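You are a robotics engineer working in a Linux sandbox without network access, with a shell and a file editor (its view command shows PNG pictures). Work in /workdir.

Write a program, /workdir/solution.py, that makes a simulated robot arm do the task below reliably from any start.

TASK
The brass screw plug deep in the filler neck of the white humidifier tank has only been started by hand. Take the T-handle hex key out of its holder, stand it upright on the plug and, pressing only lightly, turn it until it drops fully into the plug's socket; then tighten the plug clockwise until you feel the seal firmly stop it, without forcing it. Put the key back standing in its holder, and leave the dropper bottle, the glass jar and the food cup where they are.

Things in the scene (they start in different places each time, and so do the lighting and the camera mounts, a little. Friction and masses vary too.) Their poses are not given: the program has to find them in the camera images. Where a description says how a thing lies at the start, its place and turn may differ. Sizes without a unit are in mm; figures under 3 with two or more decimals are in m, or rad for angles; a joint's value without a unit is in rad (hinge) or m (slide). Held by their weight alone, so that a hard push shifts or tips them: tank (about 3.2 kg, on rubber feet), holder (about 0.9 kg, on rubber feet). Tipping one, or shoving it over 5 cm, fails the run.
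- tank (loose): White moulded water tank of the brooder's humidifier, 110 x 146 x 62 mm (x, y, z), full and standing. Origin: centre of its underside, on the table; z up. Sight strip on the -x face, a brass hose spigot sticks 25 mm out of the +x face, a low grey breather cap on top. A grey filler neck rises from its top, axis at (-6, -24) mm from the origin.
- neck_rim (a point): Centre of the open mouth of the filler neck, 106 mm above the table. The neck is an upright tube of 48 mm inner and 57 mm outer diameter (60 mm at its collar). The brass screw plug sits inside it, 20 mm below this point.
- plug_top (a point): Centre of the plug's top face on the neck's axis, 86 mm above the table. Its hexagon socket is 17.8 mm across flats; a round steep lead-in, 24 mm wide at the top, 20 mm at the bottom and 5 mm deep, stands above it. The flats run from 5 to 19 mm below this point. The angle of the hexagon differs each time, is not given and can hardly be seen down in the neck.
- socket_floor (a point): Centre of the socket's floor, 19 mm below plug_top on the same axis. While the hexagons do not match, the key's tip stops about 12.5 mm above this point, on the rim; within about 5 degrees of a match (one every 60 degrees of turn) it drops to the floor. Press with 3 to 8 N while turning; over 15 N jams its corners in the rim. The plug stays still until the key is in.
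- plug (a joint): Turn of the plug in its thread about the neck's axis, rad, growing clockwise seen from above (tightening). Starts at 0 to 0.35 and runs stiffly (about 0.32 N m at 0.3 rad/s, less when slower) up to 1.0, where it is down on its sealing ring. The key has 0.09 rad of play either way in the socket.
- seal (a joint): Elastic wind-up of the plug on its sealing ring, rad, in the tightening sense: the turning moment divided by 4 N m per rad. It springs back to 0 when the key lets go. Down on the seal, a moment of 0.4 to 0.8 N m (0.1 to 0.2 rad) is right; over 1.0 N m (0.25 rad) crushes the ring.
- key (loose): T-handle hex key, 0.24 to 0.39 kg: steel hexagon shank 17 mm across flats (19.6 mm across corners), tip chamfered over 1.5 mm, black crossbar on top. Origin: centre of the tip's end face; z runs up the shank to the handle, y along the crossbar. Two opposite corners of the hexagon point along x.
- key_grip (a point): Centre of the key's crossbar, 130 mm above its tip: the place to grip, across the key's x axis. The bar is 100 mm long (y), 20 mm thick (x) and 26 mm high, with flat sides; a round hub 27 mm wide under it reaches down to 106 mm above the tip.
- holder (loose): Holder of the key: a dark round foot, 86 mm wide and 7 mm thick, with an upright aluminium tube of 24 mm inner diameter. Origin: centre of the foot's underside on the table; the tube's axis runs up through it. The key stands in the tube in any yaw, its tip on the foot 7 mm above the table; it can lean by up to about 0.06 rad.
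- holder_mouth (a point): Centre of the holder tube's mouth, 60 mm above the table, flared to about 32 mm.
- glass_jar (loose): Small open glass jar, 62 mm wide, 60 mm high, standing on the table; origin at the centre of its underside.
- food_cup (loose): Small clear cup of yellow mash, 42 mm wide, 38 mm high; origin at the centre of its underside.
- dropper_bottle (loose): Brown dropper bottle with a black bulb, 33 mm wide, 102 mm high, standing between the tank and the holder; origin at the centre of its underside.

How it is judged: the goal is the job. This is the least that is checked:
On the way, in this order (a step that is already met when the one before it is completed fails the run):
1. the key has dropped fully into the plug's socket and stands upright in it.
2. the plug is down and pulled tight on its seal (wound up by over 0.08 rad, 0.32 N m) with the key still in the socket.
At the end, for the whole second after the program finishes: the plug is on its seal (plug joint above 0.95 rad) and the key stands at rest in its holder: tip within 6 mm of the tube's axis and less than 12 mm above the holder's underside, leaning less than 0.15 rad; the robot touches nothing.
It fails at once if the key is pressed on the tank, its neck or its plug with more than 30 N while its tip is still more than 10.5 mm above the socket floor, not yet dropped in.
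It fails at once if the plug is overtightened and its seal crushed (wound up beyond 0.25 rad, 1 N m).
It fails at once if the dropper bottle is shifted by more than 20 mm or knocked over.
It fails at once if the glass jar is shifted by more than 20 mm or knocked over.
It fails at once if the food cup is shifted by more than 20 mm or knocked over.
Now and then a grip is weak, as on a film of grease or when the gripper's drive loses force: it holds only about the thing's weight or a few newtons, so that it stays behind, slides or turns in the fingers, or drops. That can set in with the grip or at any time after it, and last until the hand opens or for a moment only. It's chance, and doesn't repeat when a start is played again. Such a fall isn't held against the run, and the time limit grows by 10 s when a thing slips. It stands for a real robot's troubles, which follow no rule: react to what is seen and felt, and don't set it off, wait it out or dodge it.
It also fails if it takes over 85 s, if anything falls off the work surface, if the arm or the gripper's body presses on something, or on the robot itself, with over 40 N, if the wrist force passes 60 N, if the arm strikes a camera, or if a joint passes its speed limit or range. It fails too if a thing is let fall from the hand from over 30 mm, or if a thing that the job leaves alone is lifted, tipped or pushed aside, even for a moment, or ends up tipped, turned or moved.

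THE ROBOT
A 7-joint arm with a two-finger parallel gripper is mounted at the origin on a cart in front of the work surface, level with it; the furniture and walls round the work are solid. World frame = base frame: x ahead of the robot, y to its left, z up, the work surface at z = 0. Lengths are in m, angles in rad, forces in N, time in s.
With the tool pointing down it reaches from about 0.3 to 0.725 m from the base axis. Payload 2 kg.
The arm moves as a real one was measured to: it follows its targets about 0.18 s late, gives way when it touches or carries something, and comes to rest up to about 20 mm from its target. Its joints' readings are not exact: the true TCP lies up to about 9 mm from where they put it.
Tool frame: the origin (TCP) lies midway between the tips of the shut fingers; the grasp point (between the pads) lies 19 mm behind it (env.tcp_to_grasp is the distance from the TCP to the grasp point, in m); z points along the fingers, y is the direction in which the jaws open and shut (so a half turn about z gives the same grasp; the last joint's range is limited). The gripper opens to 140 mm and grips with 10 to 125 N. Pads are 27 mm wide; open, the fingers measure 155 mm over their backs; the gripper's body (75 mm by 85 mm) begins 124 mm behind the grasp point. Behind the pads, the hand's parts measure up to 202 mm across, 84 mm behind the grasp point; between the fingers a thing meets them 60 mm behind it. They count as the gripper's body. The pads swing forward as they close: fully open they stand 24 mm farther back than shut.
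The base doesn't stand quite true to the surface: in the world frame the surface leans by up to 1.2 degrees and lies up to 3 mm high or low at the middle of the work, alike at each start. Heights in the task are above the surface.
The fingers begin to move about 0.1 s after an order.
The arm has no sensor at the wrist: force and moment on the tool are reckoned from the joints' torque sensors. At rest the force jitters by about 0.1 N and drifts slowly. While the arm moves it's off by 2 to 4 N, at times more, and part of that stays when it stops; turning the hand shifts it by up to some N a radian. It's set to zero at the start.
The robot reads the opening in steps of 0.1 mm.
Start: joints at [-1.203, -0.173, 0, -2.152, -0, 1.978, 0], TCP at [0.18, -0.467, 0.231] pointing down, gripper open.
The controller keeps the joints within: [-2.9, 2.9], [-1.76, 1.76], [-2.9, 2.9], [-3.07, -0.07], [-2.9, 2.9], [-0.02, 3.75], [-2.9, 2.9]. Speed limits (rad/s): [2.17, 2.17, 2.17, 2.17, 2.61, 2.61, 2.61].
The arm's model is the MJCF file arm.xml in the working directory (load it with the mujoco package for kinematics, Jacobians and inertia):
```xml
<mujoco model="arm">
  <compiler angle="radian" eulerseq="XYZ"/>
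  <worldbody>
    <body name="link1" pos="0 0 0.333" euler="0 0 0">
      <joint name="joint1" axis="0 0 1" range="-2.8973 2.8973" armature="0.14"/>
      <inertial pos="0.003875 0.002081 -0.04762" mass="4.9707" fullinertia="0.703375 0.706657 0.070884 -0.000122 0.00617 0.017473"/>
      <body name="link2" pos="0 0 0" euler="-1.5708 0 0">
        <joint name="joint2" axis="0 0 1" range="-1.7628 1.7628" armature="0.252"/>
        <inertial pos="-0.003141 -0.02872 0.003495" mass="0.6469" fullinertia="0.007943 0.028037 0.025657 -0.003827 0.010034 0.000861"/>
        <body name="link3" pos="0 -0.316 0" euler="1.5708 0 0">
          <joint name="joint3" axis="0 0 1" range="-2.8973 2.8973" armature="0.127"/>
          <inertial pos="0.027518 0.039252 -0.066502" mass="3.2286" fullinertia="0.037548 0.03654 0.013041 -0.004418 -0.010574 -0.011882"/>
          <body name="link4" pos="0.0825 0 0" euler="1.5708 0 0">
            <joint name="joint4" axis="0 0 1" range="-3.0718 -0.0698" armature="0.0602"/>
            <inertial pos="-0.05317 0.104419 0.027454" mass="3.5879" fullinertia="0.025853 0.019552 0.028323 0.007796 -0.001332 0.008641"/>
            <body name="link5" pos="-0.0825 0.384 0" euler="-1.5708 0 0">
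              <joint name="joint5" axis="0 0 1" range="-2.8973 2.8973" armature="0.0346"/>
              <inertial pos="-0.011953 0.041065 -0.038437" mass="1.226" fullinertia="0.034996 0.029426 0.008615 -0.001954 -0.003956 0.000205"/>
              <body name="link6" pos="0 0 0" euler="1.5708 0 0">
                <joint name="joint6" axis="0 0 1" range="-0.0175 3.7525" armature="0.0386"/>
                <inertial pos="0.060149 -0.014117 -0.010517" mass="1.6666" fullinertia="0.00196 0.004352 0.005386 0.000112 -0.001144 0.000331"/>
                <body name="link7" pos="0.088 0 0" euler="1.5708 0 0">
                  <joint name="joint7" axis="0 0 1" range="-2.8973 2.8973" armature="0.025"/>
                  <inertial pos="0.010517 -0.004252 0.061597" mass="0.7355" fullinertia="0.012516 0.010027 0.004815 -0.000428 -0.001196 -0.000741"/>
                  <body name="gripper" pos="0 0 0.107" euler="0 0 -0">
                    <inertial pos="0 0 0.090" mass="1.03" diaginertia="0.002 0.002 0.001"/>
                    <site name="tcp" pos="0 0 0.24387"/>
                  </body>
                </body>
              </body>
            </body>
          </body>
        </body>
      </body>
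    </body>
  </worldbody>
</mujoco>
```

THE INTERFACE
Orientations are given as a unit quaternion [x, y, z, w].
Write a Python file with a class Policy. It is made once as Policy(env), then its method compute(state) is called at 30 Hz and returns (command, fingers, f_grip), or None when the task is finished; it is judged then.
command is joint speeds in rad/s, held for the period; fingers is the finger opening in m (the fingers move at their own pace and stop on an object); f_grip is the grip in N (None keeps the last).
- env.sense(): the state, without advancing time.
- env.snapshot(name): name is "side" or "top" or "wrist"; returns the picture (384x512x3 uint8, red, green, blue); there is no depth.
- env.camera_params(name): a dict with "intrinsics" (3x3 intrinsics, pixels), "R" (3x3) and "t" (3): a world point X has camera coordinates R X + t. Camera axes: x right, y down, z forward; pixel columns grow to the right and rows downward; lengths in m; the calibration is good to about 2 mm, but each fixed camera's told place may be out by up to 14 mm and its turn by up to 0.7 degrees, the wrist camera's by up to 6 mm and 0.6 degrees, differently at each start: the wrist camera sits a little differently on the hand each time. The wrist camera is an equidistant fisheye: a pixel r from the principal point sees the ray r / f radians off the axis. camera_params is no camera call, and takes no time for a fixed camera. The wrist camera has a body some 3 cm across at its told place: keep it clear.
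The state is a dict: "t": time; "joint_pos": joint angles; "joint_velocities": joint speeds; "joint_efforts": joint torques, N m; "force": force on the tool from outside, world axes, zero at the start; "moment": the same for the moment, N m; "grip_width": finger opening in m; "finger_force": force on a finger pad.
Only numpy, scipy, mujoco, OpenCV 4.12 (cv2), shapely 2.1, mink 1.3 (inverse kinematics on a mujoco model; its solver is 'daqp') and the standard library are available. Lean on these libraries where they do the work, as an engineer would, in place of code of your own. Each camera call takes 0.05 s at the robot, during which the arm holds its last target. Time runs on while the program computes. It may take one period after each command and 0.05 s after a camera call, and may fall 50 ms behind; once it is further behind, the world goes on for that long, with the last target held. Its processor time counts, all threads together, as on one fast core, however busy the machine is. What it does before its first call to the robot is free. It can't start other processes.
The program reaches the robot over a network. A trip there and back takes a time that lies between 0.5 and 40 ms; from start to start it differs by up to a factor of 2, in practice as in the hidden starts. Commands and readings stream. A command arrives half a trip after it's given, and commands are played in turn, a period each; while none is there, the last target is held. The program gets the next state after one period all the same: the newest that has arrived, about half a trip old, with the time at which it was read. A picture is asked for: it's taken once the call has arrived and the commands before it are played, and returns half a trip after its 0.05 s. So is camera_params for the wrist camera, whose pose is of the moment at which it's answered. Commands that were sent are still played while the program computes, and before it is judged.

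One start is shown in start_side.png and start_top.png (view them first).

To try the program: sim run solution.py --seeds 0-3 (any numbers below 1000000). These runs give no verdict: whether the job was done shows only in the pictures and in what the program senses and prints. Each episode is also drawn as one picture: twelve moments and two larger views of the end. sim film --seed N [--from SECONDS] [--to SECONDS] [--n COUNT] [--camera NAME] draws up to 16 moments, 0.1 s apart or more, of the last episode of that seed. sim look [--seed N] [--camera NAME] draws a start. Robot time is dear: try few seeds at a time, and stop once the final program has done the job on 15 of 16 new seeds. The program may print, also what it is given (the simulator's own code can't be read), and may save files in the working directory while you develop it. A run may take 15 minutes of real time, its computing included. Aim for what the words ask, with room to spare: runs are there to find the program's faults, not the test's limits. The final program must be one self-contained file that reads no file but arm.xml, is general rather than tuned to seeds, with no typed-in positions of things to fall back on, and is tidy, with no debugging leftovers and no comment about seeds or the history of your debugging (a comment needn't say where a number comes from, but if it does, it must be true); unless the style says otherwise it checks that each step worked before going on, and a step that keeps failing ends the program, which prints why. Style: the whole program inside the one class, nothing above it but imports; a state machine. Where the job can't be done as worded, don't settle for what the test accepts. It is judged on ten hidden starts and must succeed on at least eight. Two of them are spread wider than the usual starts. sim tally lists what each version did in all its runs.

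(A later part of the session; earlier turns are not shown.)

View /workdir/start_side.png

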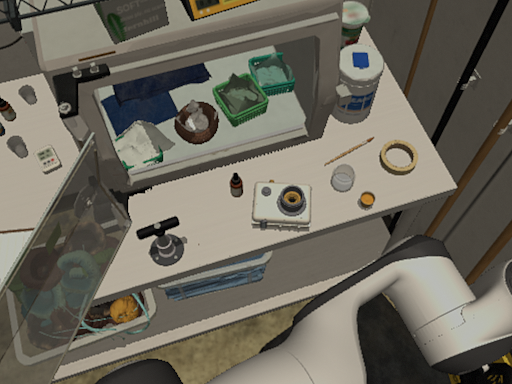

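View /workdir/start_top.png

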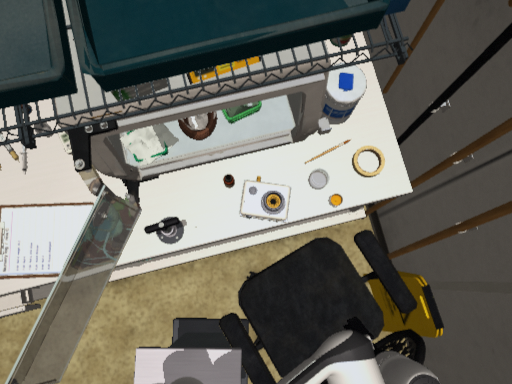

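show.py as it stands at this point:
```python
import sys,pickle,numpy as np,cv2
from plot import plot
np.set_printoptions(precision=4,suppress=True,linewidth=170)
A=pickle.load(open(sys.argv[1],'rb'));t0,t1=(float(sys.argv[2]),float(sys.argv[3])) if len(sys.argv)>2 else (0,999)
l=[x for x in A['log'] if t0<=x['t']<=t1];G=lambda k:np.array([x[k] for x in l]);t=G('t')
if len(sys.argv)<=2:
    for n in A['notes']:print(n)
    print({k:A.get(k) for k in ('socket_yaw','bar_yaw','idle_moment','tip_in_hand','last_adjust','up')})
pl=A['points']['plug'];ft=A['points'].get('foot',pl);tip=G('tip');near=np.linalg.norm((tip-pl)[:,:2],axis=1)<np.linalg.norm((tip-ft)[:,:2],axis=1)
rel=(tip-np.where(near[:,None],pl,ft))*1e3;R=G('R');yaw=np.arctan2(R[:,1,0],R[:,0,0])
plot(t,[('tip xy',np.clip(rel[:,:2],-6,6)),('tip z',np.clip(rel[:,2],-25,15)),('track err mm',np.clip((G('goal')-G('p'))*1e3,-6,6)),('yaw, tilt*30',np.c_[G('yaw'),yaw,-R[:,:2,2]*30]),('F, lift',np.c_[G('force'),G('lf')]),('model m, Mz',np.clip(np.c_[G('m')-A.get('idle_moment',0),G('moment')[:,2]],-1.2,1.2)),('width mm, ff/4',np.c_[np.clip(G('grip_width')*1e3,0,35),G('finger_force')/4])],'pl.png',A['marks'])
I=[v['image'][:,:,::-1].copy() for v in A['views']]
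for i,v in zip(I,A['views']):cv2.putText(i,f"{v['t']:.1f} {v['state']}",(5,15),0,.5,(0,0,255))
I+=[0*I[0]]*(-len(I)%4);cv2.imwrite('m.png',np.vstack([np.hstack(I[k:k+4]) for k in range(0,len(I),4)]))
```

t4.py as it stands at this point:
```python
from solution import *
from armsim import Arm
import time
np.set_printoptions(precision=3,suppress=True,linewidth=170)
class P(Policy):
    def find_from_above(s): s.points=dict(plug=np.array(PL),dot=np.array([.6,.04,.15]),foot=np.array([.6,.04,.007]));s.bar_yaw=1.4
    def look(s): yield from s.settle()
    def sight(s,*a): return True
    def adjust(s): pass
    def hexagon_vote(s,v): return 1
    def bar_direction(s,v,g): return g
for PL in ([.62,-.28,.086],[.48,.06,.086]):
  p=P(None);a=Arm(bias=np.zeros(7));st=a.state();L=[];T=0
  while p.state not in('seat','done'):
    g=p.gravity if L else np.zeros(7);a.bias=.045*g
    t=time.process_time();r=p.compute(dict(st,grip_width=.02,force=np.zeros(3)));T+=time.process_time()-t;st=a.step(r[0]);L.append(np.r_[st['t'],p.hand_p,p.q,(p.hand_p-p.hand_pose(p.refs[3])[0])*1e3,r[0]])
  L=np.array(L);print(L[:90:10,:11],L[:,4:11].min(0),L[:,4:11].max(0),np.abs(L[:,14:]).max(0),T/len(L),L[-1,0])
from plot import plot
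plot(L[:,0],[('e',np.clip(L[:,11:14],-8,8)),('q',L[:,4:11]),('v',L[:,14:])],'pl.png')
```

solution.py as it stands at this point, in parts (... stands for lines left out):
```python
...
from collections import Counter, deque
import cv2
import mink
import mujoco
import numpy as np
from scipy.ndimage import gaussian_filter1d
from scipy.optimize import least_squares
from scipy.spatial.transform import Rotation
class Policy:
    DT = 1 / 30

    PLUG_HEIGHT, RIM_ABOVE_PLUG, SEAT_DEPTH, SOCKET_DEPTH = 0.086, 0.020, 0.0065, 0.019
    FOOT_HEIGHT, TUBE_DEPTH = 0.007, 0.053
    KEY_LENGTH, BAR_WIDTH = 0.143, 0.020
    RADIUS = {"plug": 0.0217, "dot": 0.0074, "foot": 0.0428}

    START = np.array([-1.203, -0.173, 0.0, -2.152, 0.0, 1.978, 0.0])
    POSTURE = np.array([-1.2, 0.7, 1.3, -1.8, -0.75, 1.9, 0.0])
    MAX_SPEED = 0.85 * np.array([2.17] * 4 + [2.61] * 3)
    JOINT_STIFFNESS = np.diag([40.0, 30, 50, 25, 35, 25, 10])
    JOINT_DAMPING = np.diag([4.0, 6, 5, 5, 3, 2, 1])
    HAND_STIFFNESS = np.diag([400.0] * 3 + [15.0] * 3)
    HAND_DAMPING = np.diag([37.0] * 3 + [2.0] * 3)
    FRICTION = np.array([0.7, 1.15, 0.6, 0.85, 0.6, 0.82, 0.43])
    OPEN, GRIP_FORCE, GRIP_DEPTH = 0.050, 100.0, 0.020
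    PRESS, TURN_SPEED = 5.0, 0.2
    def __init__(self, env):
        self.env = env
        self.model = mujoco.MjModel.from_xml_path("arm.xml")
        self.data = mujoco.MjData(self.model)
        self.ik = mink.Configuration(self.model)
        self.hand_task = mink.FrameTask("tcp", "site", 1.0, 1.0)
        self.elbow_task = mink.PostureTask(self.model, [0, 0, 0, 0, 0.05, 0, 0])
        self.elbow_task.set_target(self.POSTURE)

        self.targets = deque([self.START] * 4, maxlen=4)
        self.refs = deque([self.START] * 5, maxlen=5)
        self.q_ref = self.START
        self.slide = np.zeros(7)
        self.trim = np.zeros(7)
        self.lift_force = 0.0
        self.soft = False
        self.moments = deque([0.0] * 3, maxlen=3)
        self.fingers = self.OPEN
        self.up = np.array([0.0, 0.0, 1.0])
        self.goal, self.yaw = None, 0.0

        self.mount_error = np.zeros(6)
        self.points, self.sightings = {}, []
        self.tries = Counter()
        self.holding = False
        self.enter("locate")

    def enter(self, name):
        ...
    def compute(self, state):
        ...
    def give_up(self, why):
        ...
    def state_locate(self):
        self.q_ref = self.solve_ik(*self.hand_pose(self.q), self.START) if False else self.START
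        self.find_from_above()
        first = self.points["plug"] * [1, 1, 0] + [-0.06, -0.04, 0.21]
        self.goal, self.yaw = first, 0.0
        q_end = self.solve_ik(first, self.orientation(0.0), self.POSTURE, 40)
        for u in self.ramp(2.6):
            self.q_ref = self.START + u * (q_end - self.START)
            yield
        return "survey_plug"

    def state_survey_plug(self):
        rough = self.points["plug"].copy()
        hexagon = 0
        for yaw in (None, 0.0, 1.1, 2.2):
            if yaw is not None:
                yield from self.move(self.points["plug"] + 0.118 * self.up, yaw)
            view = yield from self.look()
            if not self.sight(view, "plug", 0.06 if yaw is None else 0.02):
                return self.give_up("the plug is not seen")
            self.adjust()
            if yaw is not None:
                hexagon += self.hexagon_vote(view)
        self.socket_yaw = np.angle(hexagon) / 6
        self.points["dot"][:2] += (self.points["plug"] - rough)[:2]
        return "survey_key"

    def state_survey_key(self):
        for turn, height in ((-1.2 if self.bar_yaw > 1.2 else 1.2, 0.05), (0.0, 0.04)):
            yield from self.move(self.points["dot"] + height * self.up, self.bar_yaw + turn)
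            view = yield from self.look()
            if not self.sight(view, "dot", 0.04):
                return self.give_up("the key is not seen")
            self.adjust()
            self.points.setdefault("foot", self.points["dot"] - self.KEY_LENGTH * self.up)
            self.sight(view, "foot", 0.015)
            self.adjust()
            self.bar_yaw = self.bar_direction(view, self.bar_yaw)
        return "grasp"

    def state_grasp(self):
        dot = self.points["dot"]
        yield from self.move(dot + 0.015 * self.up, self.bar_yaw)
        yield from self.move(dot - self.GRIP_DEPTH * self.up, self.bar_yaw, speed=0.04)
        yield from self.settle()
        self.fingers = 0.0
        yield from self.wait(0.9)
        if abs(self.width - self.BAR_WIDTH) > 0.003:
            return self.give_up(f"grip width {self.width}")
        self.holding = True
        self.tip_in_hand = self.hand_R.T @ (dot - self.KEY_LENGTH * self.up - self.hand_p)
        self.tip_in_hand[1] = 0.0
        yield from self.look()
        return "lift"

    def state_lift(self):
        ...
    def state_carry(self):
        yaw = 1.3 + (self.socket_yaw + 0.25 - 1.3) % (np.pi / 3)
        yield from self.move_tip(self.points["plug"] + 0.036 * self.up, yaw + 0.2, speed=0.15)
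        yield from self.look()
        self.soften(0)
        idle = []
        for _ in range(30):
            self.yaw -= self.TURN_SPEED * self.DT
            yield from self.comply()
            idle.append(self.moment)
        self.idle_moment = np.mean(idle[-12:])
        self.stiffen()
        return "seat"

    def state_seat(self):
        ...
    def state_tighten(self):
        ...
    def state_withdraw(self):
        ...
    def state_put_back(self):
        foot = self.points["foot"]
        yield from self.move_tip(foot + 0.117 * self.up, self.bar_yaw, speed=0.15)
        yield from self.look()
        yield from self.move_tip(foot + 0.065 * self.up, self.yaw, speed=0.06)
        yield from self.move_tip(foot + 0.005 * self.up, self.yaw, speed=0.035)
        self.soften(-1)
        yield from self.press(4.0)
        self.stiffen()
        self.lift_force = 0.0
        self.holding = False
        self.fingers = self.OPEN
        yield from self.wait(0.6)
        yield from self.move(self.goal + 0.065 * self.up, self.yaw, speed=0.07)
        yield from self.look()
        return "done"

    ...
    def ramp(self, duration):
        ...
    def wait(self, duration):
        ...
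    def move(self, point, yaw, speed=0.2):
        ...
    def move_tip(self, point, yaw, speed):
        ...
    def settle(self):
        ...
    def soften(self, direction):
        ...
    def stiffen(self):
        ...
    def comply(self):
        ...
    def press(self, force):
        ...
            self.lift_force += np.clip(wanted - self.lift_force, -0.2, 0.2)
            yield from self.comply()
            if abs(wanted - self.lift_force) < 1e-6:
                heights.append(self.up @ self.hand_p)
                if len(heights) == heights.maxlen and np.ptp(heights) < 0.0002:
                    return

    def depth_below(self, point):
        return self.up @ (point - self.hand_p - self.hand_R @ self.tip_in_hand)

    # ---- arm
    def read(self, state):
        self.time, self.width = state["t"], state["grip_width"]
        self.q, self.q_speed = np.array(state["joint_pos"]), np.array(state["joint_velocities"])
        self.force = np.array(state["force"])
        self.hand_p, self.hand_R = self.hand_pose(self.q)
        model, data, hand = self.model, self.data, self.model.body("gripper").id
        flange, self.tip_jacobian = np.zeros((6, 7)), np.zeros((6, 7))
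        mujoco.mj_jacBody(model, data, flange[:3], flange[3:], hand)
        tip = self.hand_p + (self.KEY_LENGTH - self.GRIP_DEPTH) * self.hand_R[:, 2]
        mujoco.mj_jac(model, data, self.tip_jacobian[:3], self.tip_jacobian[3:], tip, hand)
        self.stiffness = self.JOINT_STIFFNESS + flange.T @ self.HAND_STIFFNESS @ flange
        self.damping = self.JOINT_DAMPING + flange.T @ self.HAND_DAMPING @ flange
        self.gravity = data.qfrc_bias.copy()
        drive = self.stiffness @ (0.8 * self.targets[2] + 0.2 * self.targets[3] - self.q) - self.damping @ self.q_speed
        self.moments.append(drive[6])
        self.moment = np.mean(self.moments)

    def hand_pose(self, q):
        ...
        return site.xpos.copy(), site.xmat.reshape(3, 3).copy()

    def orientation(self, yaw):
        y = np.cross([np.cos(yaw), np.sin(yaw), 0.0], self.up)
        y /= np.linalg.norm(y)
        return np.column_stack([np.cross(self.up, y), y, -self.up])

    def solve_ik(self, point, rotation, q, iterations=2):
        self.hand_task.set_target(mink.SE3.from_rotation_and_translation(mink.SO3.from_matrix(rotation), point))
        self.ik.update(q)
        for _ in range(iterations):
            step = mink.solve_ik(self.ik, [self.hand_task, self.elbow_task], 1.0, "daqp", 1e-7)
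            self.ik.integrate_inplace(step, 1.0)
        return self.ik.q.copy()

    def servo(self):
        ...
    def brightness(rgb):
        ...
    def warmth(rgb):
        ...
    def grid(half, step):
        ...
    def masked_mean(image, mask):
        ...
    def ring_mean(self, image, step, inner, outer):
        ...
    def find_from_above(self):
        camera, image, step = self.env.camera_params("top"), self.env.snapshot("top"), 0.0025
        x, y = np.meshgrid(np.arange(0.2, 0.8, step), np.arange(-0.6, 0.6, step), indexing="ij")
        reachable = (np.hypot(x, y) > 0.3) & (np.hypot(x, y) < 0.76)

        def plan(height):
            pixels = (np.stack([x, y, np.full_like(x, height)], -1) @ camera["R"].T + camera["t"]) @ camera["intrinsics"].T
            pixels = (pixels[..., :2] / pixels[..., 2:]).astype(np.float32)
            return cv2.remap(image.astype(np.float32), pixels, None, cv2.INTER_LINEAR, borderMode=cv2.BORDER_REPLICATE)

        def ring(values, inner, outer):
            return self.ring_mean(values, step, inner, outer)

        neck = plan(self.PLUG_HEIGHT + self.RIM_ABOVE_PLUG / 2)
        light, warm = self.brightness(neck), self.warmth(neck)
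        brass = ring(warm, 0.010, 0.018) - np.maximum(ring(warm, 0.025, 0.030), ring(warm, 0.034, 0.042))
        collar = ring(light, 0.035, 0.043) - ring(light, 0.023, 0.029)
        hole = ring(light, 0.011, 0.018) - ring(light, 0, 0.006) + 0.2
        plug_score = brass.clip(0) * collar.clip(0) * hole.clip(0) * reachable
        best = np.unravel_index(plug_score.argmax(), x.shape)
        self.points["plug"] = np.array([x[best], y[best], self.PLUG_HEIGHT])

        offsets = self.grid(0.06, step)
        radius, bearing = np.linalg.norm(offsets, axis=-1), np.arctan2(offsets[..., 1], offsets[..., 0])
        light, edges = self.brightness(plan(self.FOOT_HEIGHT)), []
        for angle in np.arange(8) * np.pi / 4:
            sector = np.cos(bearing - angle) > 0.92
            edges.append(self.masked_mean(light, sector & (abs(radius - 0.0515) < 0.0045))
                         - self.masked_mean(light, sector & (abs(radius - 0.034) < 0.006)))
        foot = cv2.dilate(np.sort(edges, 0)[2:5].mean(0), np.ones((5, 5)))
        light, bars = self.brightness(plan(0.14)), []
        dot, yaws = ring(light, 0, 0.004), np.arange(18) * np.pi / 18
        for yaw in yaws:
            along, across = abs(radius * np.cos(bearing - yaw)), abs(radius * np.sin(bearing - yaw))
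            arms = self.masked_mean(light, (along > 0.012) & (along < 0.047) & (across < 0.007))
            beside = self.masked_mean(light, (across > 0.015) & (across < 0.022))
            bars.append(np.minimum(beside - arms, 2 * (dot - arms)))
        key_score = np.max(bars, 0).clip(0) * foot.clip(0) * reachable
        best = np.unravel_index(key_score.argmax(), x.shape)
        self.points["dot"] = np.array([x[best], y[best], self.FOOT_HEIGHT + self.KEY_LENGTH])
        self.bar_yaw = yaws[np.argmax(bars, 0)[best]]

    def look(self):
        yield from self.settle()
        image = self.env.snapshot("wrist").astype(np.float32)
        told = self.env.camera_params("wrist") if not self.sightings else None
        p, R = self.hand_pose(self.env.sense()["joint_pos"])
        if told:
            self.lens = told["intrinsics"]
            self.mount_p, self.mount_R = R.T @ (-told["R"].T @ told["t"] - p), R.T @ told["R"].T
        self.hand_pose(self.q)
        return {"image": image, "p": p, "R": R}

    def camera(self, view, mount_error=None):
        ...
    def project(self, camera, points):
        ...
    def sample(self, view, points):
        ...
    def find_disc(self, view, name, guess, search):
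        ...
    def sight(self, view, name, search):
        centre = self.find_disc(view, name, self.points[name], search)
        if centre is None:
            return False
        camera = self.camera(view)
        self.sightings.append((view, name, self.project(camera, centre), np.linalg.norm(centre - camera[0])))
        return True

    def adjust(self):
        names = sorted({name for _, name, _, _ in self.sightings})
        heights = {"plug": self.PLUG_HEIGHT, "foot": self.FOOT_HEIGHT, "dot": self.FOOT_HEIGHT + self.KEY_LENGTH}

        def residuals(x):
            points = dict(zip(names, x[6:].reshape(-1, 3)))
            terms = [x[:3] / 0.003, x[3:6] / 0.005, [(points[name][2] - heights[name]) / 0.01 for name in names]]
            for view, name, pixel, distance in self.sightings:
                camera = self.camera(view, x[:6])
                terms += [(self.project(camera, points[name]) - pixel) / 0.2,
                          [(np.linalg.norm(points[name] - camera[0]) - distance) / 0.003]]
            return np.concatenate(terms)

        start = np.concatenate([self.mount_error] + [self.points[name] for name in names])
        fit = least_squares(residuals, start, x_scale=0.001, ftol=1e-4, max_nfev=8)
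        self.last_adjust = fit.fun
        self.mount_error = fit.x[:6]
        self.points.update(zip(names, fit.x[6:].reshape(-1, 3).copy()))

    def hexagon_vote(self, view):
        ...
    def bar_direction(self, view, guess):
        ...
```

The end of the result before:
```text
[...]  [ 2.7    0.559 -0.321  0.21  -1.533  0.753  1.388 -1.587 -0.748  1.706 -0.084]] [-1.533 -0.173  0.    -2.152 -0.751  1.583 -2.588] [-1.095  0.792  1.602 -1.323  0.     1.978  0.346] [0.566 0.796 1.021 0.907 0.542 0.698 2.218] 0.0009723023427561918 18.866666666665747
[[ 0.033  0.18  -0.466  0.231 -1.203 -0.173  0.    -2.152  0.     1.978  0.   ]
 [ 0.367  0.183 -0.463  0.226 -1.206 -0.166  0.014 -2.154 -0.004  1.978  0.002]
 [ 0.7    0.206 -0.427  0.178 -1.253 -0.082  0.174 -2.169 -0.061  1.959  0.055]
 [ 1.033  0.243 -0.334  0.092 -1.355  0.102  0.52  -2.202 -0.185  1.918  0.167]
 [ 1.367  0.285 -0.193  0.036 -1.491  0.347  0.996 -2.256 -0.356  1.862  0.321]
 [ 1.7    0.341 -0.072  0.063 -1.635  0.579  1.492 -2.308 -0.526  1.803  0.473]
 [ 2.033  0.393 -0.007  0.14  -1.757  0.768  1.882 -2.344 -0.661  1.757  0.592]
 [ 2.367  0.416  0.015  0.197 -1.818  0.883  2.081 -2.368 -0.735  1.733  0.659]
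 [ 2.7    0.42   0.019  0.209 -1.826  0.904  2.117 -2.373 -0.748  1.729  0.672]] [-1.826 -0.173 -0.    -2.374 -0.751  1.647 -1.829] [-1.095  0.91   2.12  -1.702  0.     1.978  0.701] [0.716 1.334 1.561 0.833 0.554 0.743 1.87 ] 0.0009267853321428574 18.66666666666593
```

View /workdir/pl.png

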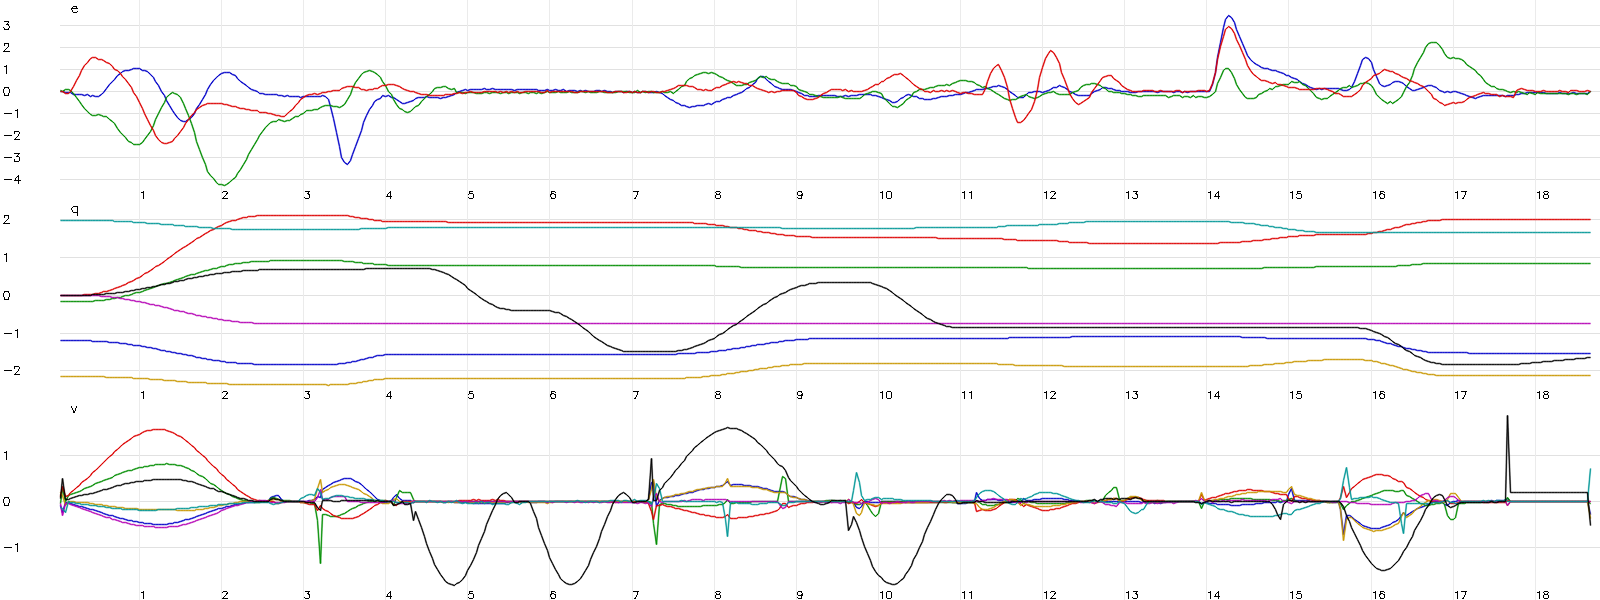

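```bash
cd /workdir; python - <<'E'
s=open('solution.py').read()
s=s.replace('''        self.q_ref = self.solve_ik(*self.hand_pose(self.q), self.START) if False else self.START
''','')
s=s.replace('''        for u in self.ramp(2.6):
            self.q_ref = self.START + u * (q_end - self.START)
            yield
''','''        p0, R0 = self.hand_pose(self.START)
        yaw0 = np.arctan2(R0[1, 0], R0[0, 0])
        for u in self.ramp(2.8):
            guide = self.START + u * (q_end - self.START)
            self.elbow_task.set_target(guide)
            point = np.append(self.hand_pose(guide)[0][:2], p0[2] + u * (first[2] - p0[2]))
            self.q_ref = self.solve_ik(point, self.orientation((1 - u) * yaw0), guide, 4, elbow=False)
            yield
''').replace("            self.elbow_task.set_target(guide)\n","")
s=s.replace("q, iterations=2):","q, iterations=2, elbow=True):").replace("[self.hand_task, self.elbow_task], 1.0",'[self.hand_task, self.elbow_task][:1 + elbow], 1.0')
s=s.replace('''        for yaw in (None, 0.0, 1.1, 2.2):
            if yaw is not None:
                yield from self.move(self.points["plug"] + 0.118 * self.up, yaw)''','''        for yaw in (None, 0.1, 1.15, 2.2):
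            if yaw is not None:
                yield from self.move(self.points["plug"] + 0.118 * self.up, self.bearing("plug") + yaw)''')
s=s.replace('''        yaw = 1.3 + (self.socket_yaw + 0.25 - 1.3) % (np.pi / 3)
''','''        yaw = self.nearest(self.socket_yaw + 0.25, self.bearing("plug") + 1.7, np.pi / 3)
''')
s=s.replace('''        self.bar_yaw = yaws[np.argmax(bars, 0)[best]]''','''        self.bar_yaw = self.nearest(yaws[np.argmax(bars, 0)[best]], self.bearing("dot") + 1.2, np.pi)''')
s=s.replace('''    def depth_below(''','''    def bearing(self, name):
        return np.arctan2(self.points[name][1], self.points[name][0])

    @staticmethod
    def nearest(angle, wanted, period):
        return angle + period * round((wanted - angle) / period)

    def depth_below(''')
s=s.replace("-1.2 if self.bar_yaw > 1.2 else 1.2","-1.1 if self.bar_yaw > self.bearing('dot') + 1.1 else 1.1")
open('solution.py','w').write(s)
E
python t4.py && python mkdev.py && sim run dev.py --seeds 3
```

```text
[[ 0.033  0.18  -0.466  0.231 -1.203 -0.173  0.    -2.152  0.     1.978 -0.   ]
 [ 0.367  0.181 -0.465  0.231 -1.204 -0.173  0.004 -2.153  0.     1.978 -0.003]
 [ 0.7    0.199 -0.461  0.229 -1.236 -0.165  0.069 -2.147  0.012  1.982 -0.05 ]
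 [ 1.033  0.244 -0.449  0.226 -1.323 -0.14   0.239 -2.123  0.036  1.987 -0.146]
 [ 1.367  0.32  -0.42   0.223 -1.496 -0.1    0.558 -2.074  0.057  1.99  -0.251]
 [ 1.7    0.414 -0.377  0.218 -1.746  0.02   1.012 -1.976 -0.017  1.991 -0.283]
 [ 2.033  0.492 -0.338  0.204 -1.753  0.451  1.325 -1.814 -0.455  1.888 -0.084]
 [ 2.367  0.541 -0.328  0.218 -1.605  0.664  1.381 -1.647 -0.671  1.752 -0.065]
 [ 2.7    0.56  -0.319  0.207 -1.533  0.755  1.386 -1.593 -0.747  1.711 -0.079]] [-1.811 -0.173 -0.    -2.153 -0.75   1.583 -1.806] [-1.095  0.791  1.602 -1.325  0.058  1.991  0.293] [1.091 1.845 1.605 1.145 2.218 1.248 1.993] 0.0012491278371278458 19.033333333332262
[[ 0.033  0.18  -0.466  0.231 -1.203 -0.173 -0.    -2.152 -0.     1.978  0.   ]
 [ 0.367  0.182 -0.464  0.23  -1.205 -0.177  0.008 -2.157  0.     1.978 -0.001]
 [ 0.7    0.201 -0.434  0.229 -1.256 -0.237  0.111 -2.222  0.028  1.984 -0.037]
 [ 1.033  0.235 -0.359  0.227 -1.403 -0.427  0.371 -2.377  0.164  1.976 -0.173]
 [ 1.367  0.269 -0.24   0.218 -1.554 -0.829  0.707 -2.549  0.492  1.834 -0.441]
 [ 1.7    0.279 -0.176  0.205 -1.259 -0.848  0.6   -2.636  0.441  1.844 -0.365]
 [ 2.033  0.16  -0.158  0.09  -1.627 -0.508  1.08  -2.64   0.221  1.836 -0.19 ]
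 [ 2.367  0.193 -0.066  0.052 -1.823  0.125  1.615 -2.559 -0.189  1.835  0.214]
 [ 2.7    0.401 -0.002  0.176 -1.841  0.712  2.078 -2.373 -0.679  1.747  0.612]] [-1.842 -0.869 -0.    -2.641 -0.773  1.647 -1.829] [-1.095  0.961  2.201 -1.702  0.499  1.985  0.676] [1.844 1.845 1.845 1.576 1.671 1.125 1.869] 0.001159982385786799 19.699999999998322
seed 3: ran (18.25 s, 0.53 s of it while the program computed)
  peaks (forces smoothed over 0.04 s; joint_speed as a share of its limit): {'wrist_N': 5.7, 'joint_speed': 0.8}
  printed:
    Stopped in state 'grasp': grip width 0.014803
    /workdir/d/r204817_1998.pkl [(0, 'locate'), (3.3, 'survey_plug'), (9.1, 'survey_key'), (14.2, 'grasp'), (16.9, 'done')]
    {'plug': array([ 0.602 , -0.2166,  0.0865]), 'dot': array([0.5499, 0.0009, 0.152 ]), 'foot': array([ 0.5501, -0.0021,  0.0051])} [ 0.0028  0.0022 -0.0005  0.0029 -0.0062 -0.0254]
seed 3 drawn, picture: /workdir/pics/film_4_3.png
1 run
```

```bash
cd /workdir; ls d; python show.py d/r204817_1998.pkl; python - <<'E'
import pickle,numpy as np
np.set_printoptions(precision=4,suppress=True,linewidth=170)
A=pickle.load(open('/workdir/d/r204817_1998.pkl','rb'))
for x in A['log'][-32:]: print(round(x['t'],2),x['grip_width'],round(x['finger_force'],1),x['p'],x['force'])
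E
```

View /workdir/pics/film_4_3.png

View /workdir/m.png

```text
p0_0.pkl
p0_1.pkl
p1.pkl
r204817_1998.pkl
(4.8, ('plug', array([ 0.6037, -0.2191,  0.086 ]), np.float64(0.021011388836294637), np.float64(0.7021276595744681)), array([ 0.6083, -0.2174,  0.0745]))
(6.3, ('plug', array([ 0.6033, -0.2169,  0.0762]), np.float64(0.02224311328877801), np.float64(1.0)), array([ 0.6016, -0.2167,  0.0846]))
('hex', np.float32(0.64), np.float32(0.086))
(7.7, ('plug', array([ 0.5941, -0.2069,  0.082 ]), np.float64(0.021898949382872387), np.float64(1.0)), array([ 0.5938, -0.2074,  0.0851]))
('hex', np.float32(0.69), np.float32(0.088))
(9.1, ('plug', array([ 0.6021, -0.2167,  0.0858]), np.float64(0.021579585504556662), np.float64(0.9787234042553191)), array([ 0.6019, -0.2163,  0.0839]))
('hex', np.float32(0.65), np.float32(0.086))
(12.6, ('dot', array([0.5503, 0.0012, 0.15  ]), np.float64(0.007426794784529518), np.float64(1.0)), array([0.55  , 0.0011, 0.151 ]))
(12.6, ('foot', array([ 0.5492, -0.0029,  0.0079]), np.float64(0.042624251962117526), np.float64(0.6527777777777778)), array([ 0.5495, -0.0029,  0.0061]))
(14.2, ('dot', array([0.5497, 0.0012, 0.1509]), np.float64(0.007412620590543258), np.float64(1.0)), array([0.5496, 0.0011, 0.1514]))
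(14.2, ('foot', array([ 0.5505, -0.0026,  0.0062]), np.float64(0.042659072690979606), np.float64(0.8472222222222222)), array([ 0.5506, -0.0023,  0.0049]))
{'socket_yaw': None, 'bar_yaw': np.float64(1.2740903539558606), 'idle_moment': None, 'tip_in_hand': None, 'last_adjust': array([ 0.9462,  0.7239, -0.1793,  0.5862, -1.2466, -5.073 ,  0.2046, -0.1904,  0.0502,  1.1507, -3.3766, -4.4738, -0.9429,  2.1407, -0.8685, -0.7458,  0.6828, -0.5717,
       -0.2893,  0.3777, -0.8059,  0.1426,  0.0084, -0.2631,  0.4083,  0.8059,  0.477 , -0.0519, -0.1288, -0.152 ,  0.5565, -0.6841,  0.0133]), 'up': array([0., 0., 1.])}
15.92 0.049946 0.0 [0.5499 0.0014 0.1325] [-1.0411 -2.3243  0.0212]
15.95 0.049946 0.0 [0.5499 0.0013 0.1326] [-0.9577 -2.409   0.4997]
15.98 0.049946 0.0 [0.5499 0.0012 0.1326] [-1.003  -2.8329  0.5506]
16.02 0.049946 0.0 [0.5499 0.0011 0.1325] [-1.5034 -2.5456 -0.4032]
16.05 0.049946 0.0 [0.5499 0.0011 0.1325] [-1.2869 -2.5802 -0.7303]
16.08 0.049946 0.0 [0.55   0.001  0.1324] [-1.3843 -2.5092 -1.5666]
16.12 0.049946 0.0 [0.55   0.0009 0.1323] [-1.9306 -2.6157 -0.6704]
16.15 0.049946 0.0 [0.55   0.0009 0.1323] [-2.0018 -2.6658 -0.6817]
16.18 0.04407 0.0 [0.55   0.0009 0.1322] [-1.8348 -2.6536 -0.4993]
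16.22 0.035934 0.0 [0.55   0.0009 0.1322] [-2.1042 -2.4859 -0.3123]
16.25 0.027684999999999998 0.0 [0.55   0.0009 0.1321] [-2.1459 -2.3941 -0.0756]
16.28 0.019436 7.8 [0.5499 0.0009 0.1321] [-7.8287 -3.694   1.6621]
16.32 0.014803 100.8 [0.5505 0.0012 0.1327] [-2.9908 -3.245   1.5966]
16.35 0.014803 100.9 [0.5505 0.0012 0.1327] [-3.8395 -2.937   2.3522]
16.38 0.014803 100.9 [0.5505 0.0012 0.1327] [-3.4551 -3.3591  2.6119]
16.42 0.014803 100.9 [0.5505 0.0012 0.1327] [-3.7277 -3.0763  2.7383]
16.45 0.014803 100.9 [0.5505 0.0012 0.1327] [-3.7244 -3.2252  2.9768]
16.48 0.014803 100.9 [0.5505 0.0012 0.1327] [-3.6223 -3.0087  2.5442]
16.52 0.014803 100.9 [0.5505 0.0012 0.1327] [-3.5336 -2.9094  2.795 ]
16.55 0.014803 101.0 [0.5504 0.0011 0.1326] [-3.2711 -2.746   2.7632]
16.58 0.014803 101.0 [0.5503 0.0011 0.1326] [-3.1094 -2.5143  2.8947]
16.62 0.014803 101.0 [0.5503 0.0011 0.1326] [-3.1169 -2.6353  3.0333]
16.65 0.014803 101.0 [0.5503 0.0011 0.1326] [-3.2855 -2.5727  3.0481]
16.68 0.014803 101.0 [0.5503 0.0011 0.1326] [-3.3142 -2.6765  2.995 ]
16.72 0.014803 101.0 [0.5503 0.0011 0.1326] [-3.2255 -2.7172  2.9299]
16.75 0.014803 101.0 [0.5503 0.0011 0.1326] [-3.4124 -2.7897  2.9481]
16.78 0.014803 101.0 [0.5503 0.0011 0.1326] [-3.4081 -2.7452  2.9106]
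16.82 0.014803 101.0 [0.5503 0.0011 0.1326] [-3.5138 -2.849   2.8835]
16.85 0.014803 101.0 [0.5503 0.0011 0.1326] [-3.4713 -2.8042  2.7766]
16.88 0.014803 101.0 [0.5503 0.0011 0.1326] [-3.5066 -2.8087  2.804 ]
16.92 0.014803 101.0 [0.5503 0.0011 0.1326] [-3.5571 -2.6652  2.9164]
16.95 0.014803 101.0 [0.5503 0.0011 0.1326] [-3.5058 -2.579   2.889 ]
```

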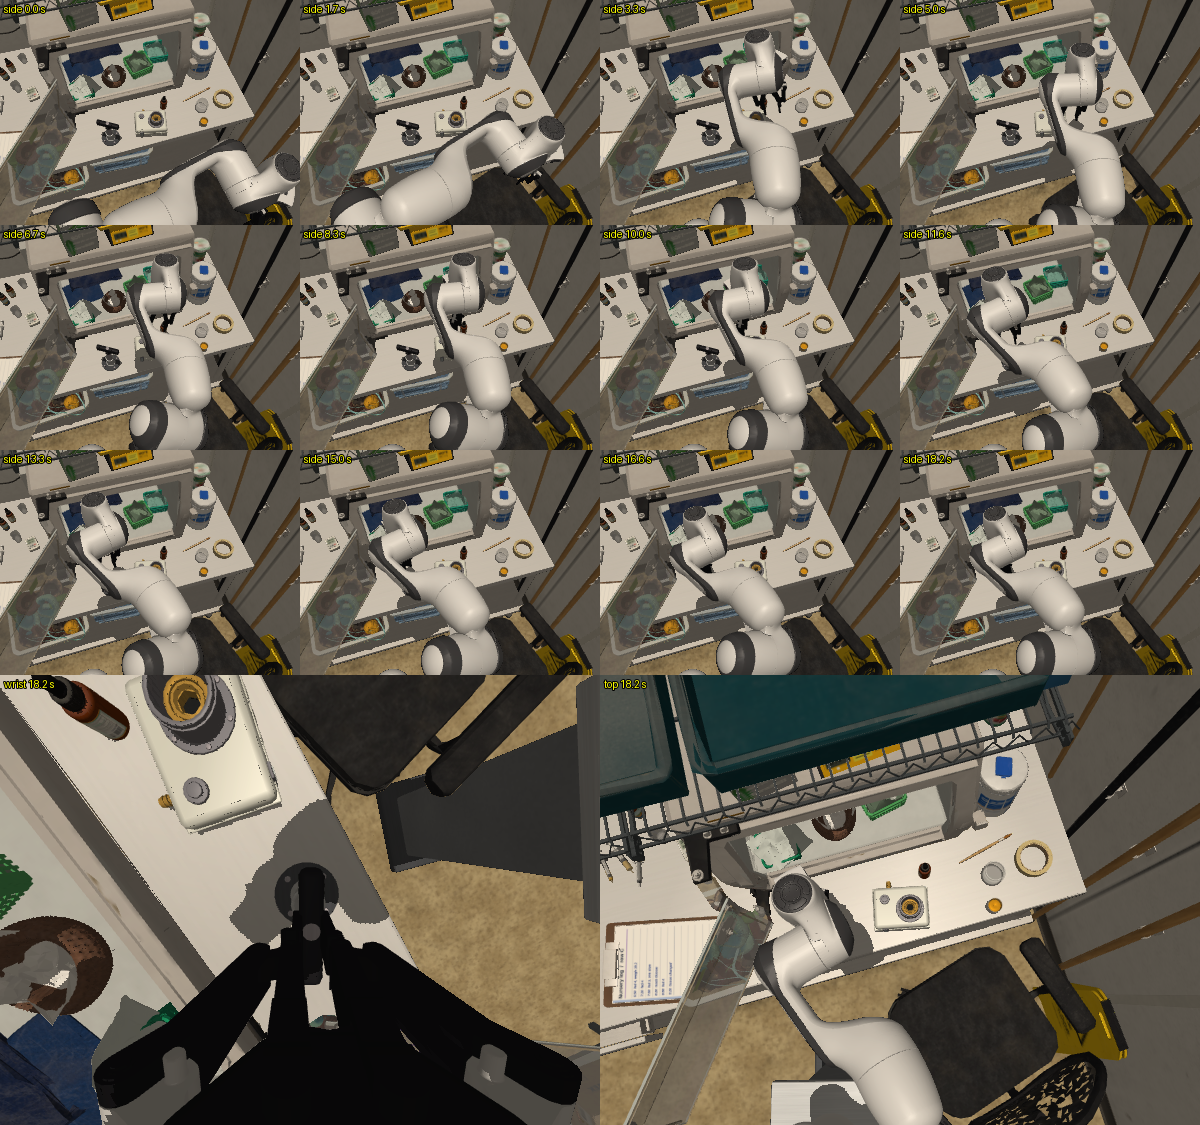

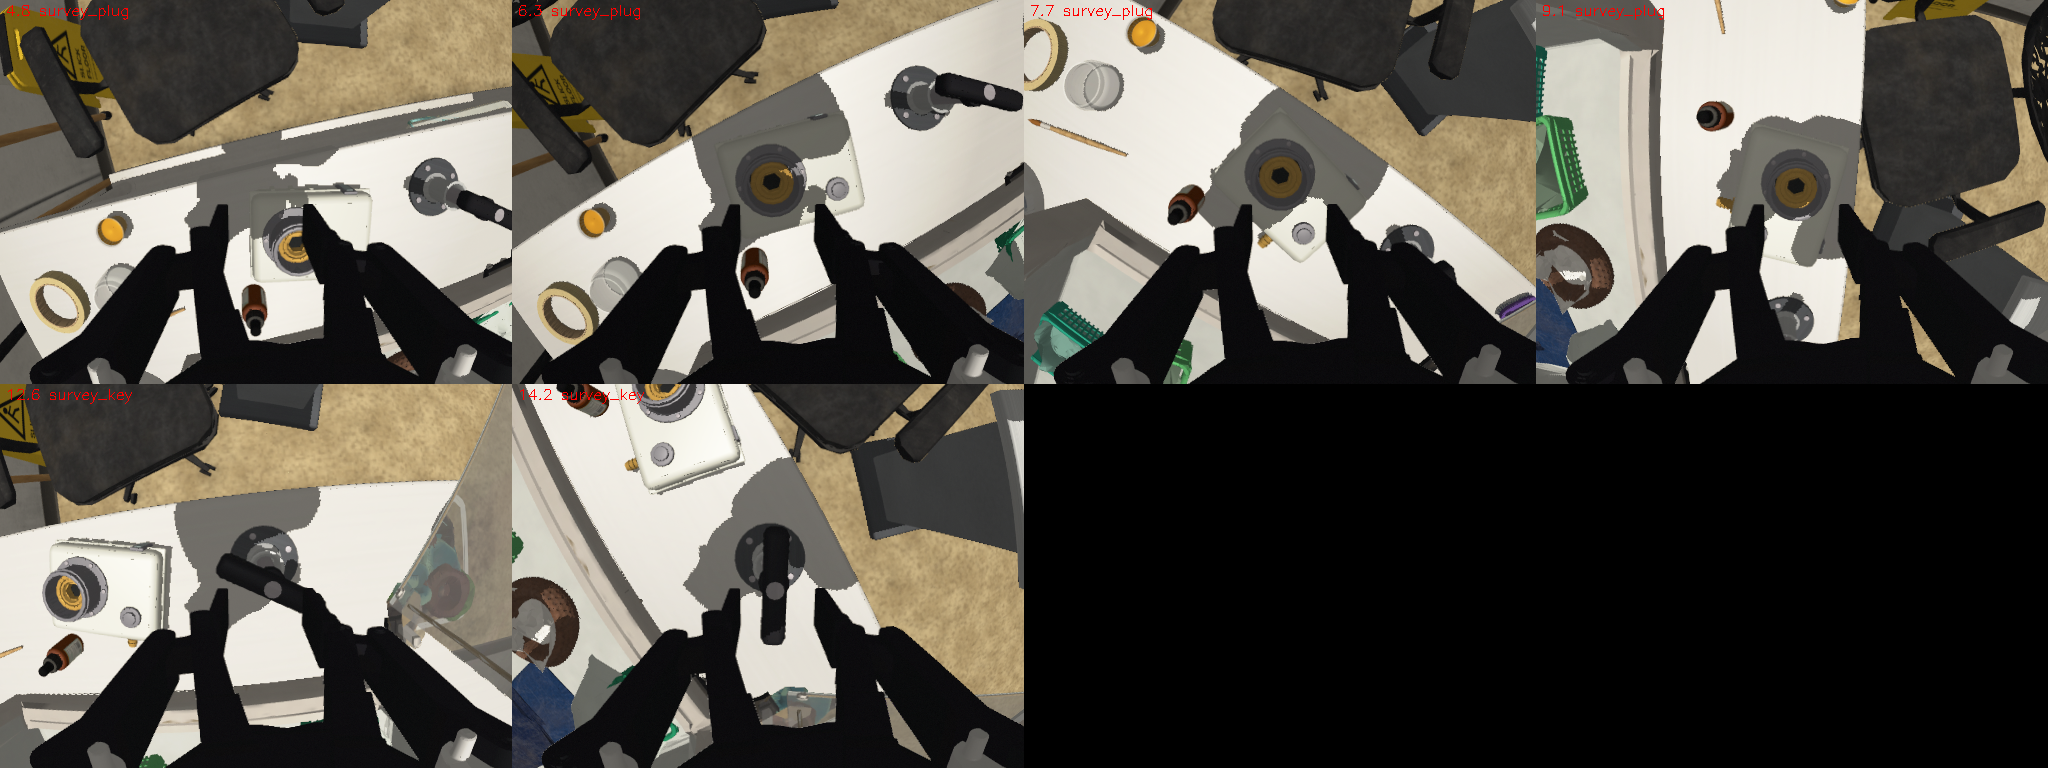

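```bash
cd /workdir; python - <<'E'
s=open('solution.py').read()
a=s.index('        first = self.points["plug"] * [1, 1, 0]'); b=s.index('        self.socket_yaw = np.angle')
s=s[:a]+'''        for u in self.ramp(2.0):
            self.q_ref = self.START + u * (self.READY - self.START) + 4 * u * (1 - u) * self.ARCH
            yield
        self.goal, rotation = self.hand_pose(self.READY)
        self.yaw = np.arctan2(rotation[1, 0], rotation[0, 0])
        rough, yaw = self.points["plug"], self.bearing("plug") + 1.0
        yield from self.move(rough + 0.13 * self.up - 0.06 * self.orientation(yaw)[:, 0], yaw)
        centre = self.find_disc((yield from self.look()), "plug", rough, 0.06)
        if centre is None:
            return self.give_up("the plug is not seen")
        shift = (self.last_fit[1] - rough) * [1, 1, 0]
        self.points = {name: point + shift for name, point in self.points.items()}
        self.fingers = self.OPEN
        return "survey_plug"

    def state_survey_plug(self):
        hexagon = 0
        for yaw in (0.1, 1.15, 2.2):
            yield from self.move(self.points["plug"] + 0.118 * self.up, self.bearing("plug") + yaw)
            view = yield from self.look()
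            if not self.sight(view, "plug", 0.02):
                return self.give_up("the plug is not seen")
            self.adjust()
            hexagon += self.hexagon_vote(view)
'''+s[b:]
s=s.replace('''        self.points["dot"][:2] += (self.points["plug"] - rough)[:2]\n''','')
s=s.replace("    POSTURE = np.array([-1.2, 0.7, 1.3, -1.8, -0.75, 1.9, 0.0])","    READY = np.array([-1.59, 0.78, 1.47, -1.68, -0.75, 1.70, -0.60])\n    ARCH = np.array([0.0, -0.1, 0.0, 0.06, 0.0, -0.08, 0.0])").replace("self.POSTURE","self.READY")
s=s.replace("q, iterations=2, elbow=True):","q, iterations=2):").replace("[:1 + elbow]","")
s=s.replace("        self.fingers = self.OPEN\n        self.up","        self.fingers = 0.14\n        self.up")
s=s.replace('self.time, self.width = state["t"], state["grip_width"]','self.time, self.pinch = state["t"], state["finger_force"]\n        self.width = state["grip_width"] + 0.000052 * self.pinch')
s=s.replace("self.wait(0.9)","self.wait(0.5)")
s=s.replace("self.socket_yaw = np.angle(hexagon) / 6","self.socket_yaw = float(np.angle(hexagon)) / 6")
s=s.replace('told = self.env.camera_params("wrist") if not self.sightings else None','told = self.env.camera_params("wrist") if not hasattr(self, "lens") else None')
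open('solution.py','w').write(s)
t=open('t4.py').read()
t=t.replace("    def adjust","    def find_disc(s,v,n,g,r): s.last_fit=(0,g);return g\n    def adjust").replace("force=np.zeros(3))","force=np.zeros(3),finger_force=0)").replace("([.62,-.28,.086],[.48,.06,.086])","([.62,-.32,.086],[.45,.1,.086])").replace("L[:90:10,:11]","L[:130:10,:11],'zmin',L[:130,3].min()")
open('t4.py','w').write(t)
E
python t4.py; python - <<'E'
import sys;sys.path.insert(0,'/workdir')
from solution import *
np.set_printoptions(precision=3,suppress=True,linewidth=170)
p=Policy(None)
print(p.solve_ik(np.array([.52,-.3,.225]),p.orientation(.5),p.READY,30))
for u in np.linspace(0,1,6):
    P,R=p.hand_pose(p.START+u*(p.READY-p.START)+4*u*(1-u)*p.ARCH);print(P,R[:,2])
E
```

```text
[[ 0.033  0.18  -0.466  0.231 -1.203 -0.173  0.    -2.152  0.     1.978 -0.   ]
 [ 0.367  0.184 -0.465  0.231 -1.208 -0.166  0.022 -2.144 -0.012  1.972 -0.009]
 [ 0.7    0.228 -0.453  0.226 -1.264 -0.075  0.234 -2.045 -0.119  1.893 -0.093]
 [ 1.033  0.32  -0.417  0.195 -1.369  0.149  0.636 -1.887 -0.327  1.781 -0.257]
 [ 1.367  0.438 -0.347  0.167 -1.483  0.454  1.076 -1.761 -0.553  1.713 -0.438]
 [ 1.7    0.522 -0.297  0.188 -1.568  0.692  1.38  -1.694 -0.702  1.698 -0.567]
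 [ 2.033  0.545 -0.284  0.201 -1.59   0.77   1.465 -1.679 -0.746  1.698 -0.601]
 [ 2.367  0.55  -0.288  0.203 -1.591  0.769  1.467 -1.681 -0.757  1.713 -0.602]
 [ 2.7    0.563 -0.334  0.21  -1.525  0.766  1.372 -1.557 -0.752  1.71  -0.64 ]
 [ 3.033  0.569 -0.349  0.218 -1.464  0.766  1.321 -1.472 -0.748  1.673 -0.662]
 [ 3.367  0.567 -0.352  0.216 -1.463  0.767  1.315 -1.47  -0.749  1.672 -0.668]
 [ 3.7    0.567 -0.35   0.217 -1.463  0.772  1.32  -1.467 -0.749  1.668 -0.668]
 [ 4.033  0.568 -0.35   0.216 -1.462  0.775  1.32  -1.466 -0.749  1.668 -0.668]] zmin 0.1665368973341888 [-1.591 -0.173 -0.    -2.152 -0.757  1.559 -1.831] [-1.095  0.816  1.602 -1.217  0.     1.978  0.268] [0.746 1.844 1.404 1.323 0.712 1.142 1.936] 0.0009135479607508529 19.533333333331807
[[ 0.033  0.18  -0.466  0.231 -1.203 -0.173  0.    -2.152 -0.     1.978  0.   ]
 [ 0.367  0.184 -0.465  0.231 -1.208 -0.166  0.022 -2.144 -0.012  1.972 -0.009]
 [ 0.7    0.228 -0.453  0.226 -1.264 -0.075  0.234 -2.045 -0.119  1.893 -0.093]
 [ 1.033  0.32  -0.417  0.195 -1.369  0.149  0.636 -1.887 -0.327  1.781 -0.257]
 [ 1.367  0.438 -0.347  0.167 -1.483  0.454  1.076 -1.76  -0.553  1.713 -0.438]
 [ 1.7    0.522 -0.297  0.188 -1.568  0.692  1.38  -1.694 -0.702  1.698 -0.567]
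 [ 2.033  0.545 -0.284  0.201 -1.59   0.77   1.465 -1.679 -0.746  1.698 -0.601]
 [ 2.367  0.549 -0.277  0.201 -1.633  0.75   1.496 -1.744 -0.753  1.759 -0.591]
 [ 2.7    0.528 -0.237  0.204 -1.723  0.717  1.609 -1.876 -0.747  1.769 -0.591]
 [ 3.033  0.5   -0.151  0.208 -1.838  0.749  1.82  -2.073 -0.747  1.777 -0.583]
 [ 3.367  0.465 -0.055  0.212 -1.853  0.819  1.996 -2.236 -0.748  1.757 -0.553]
 [ 3.7    0.44   0.017  0.215 -1.777  0.876  2.076 -2.31  -0.75   1.728 -0.514]
 [ 4.033  0.43   0.042  0.216 -1.738  0.894  2.098 -2.33  -0.75   1.718 -0.498]] zmin 0.16658143579202986 [-1.861 -0.173 -0.    -2.33  -0.753  1.646 -1.714] [-1.095  0.896  2.098 -1.679  0.     1.978  0.493] [1.101 1.844 1.404 1.844 0.712 1.426 2.026] 0.001000364239316243 19.499999999998504
[-1.737  0.742  1.573 -1.751 -0.75   1.701 -0.541]
[ 0.18  -0.466  0.231] [-0.     0.001 -1.   ]
[ 0.24  -0.449  0.223] [-0.185 -0.003 -0.983]
[ 0.307 -0.422  0.201] [-0.296 -0.032 -0.955]
[ 0.383 -0.382  0.178] [-0.309 -0.057 -0.949]
[ 0.465 -0.331  0.17 ] [-0.216 -0.043 -0.975]
[ 0.547 -0.282  0.2  ] [-0.019  0.036 -0.999]
```

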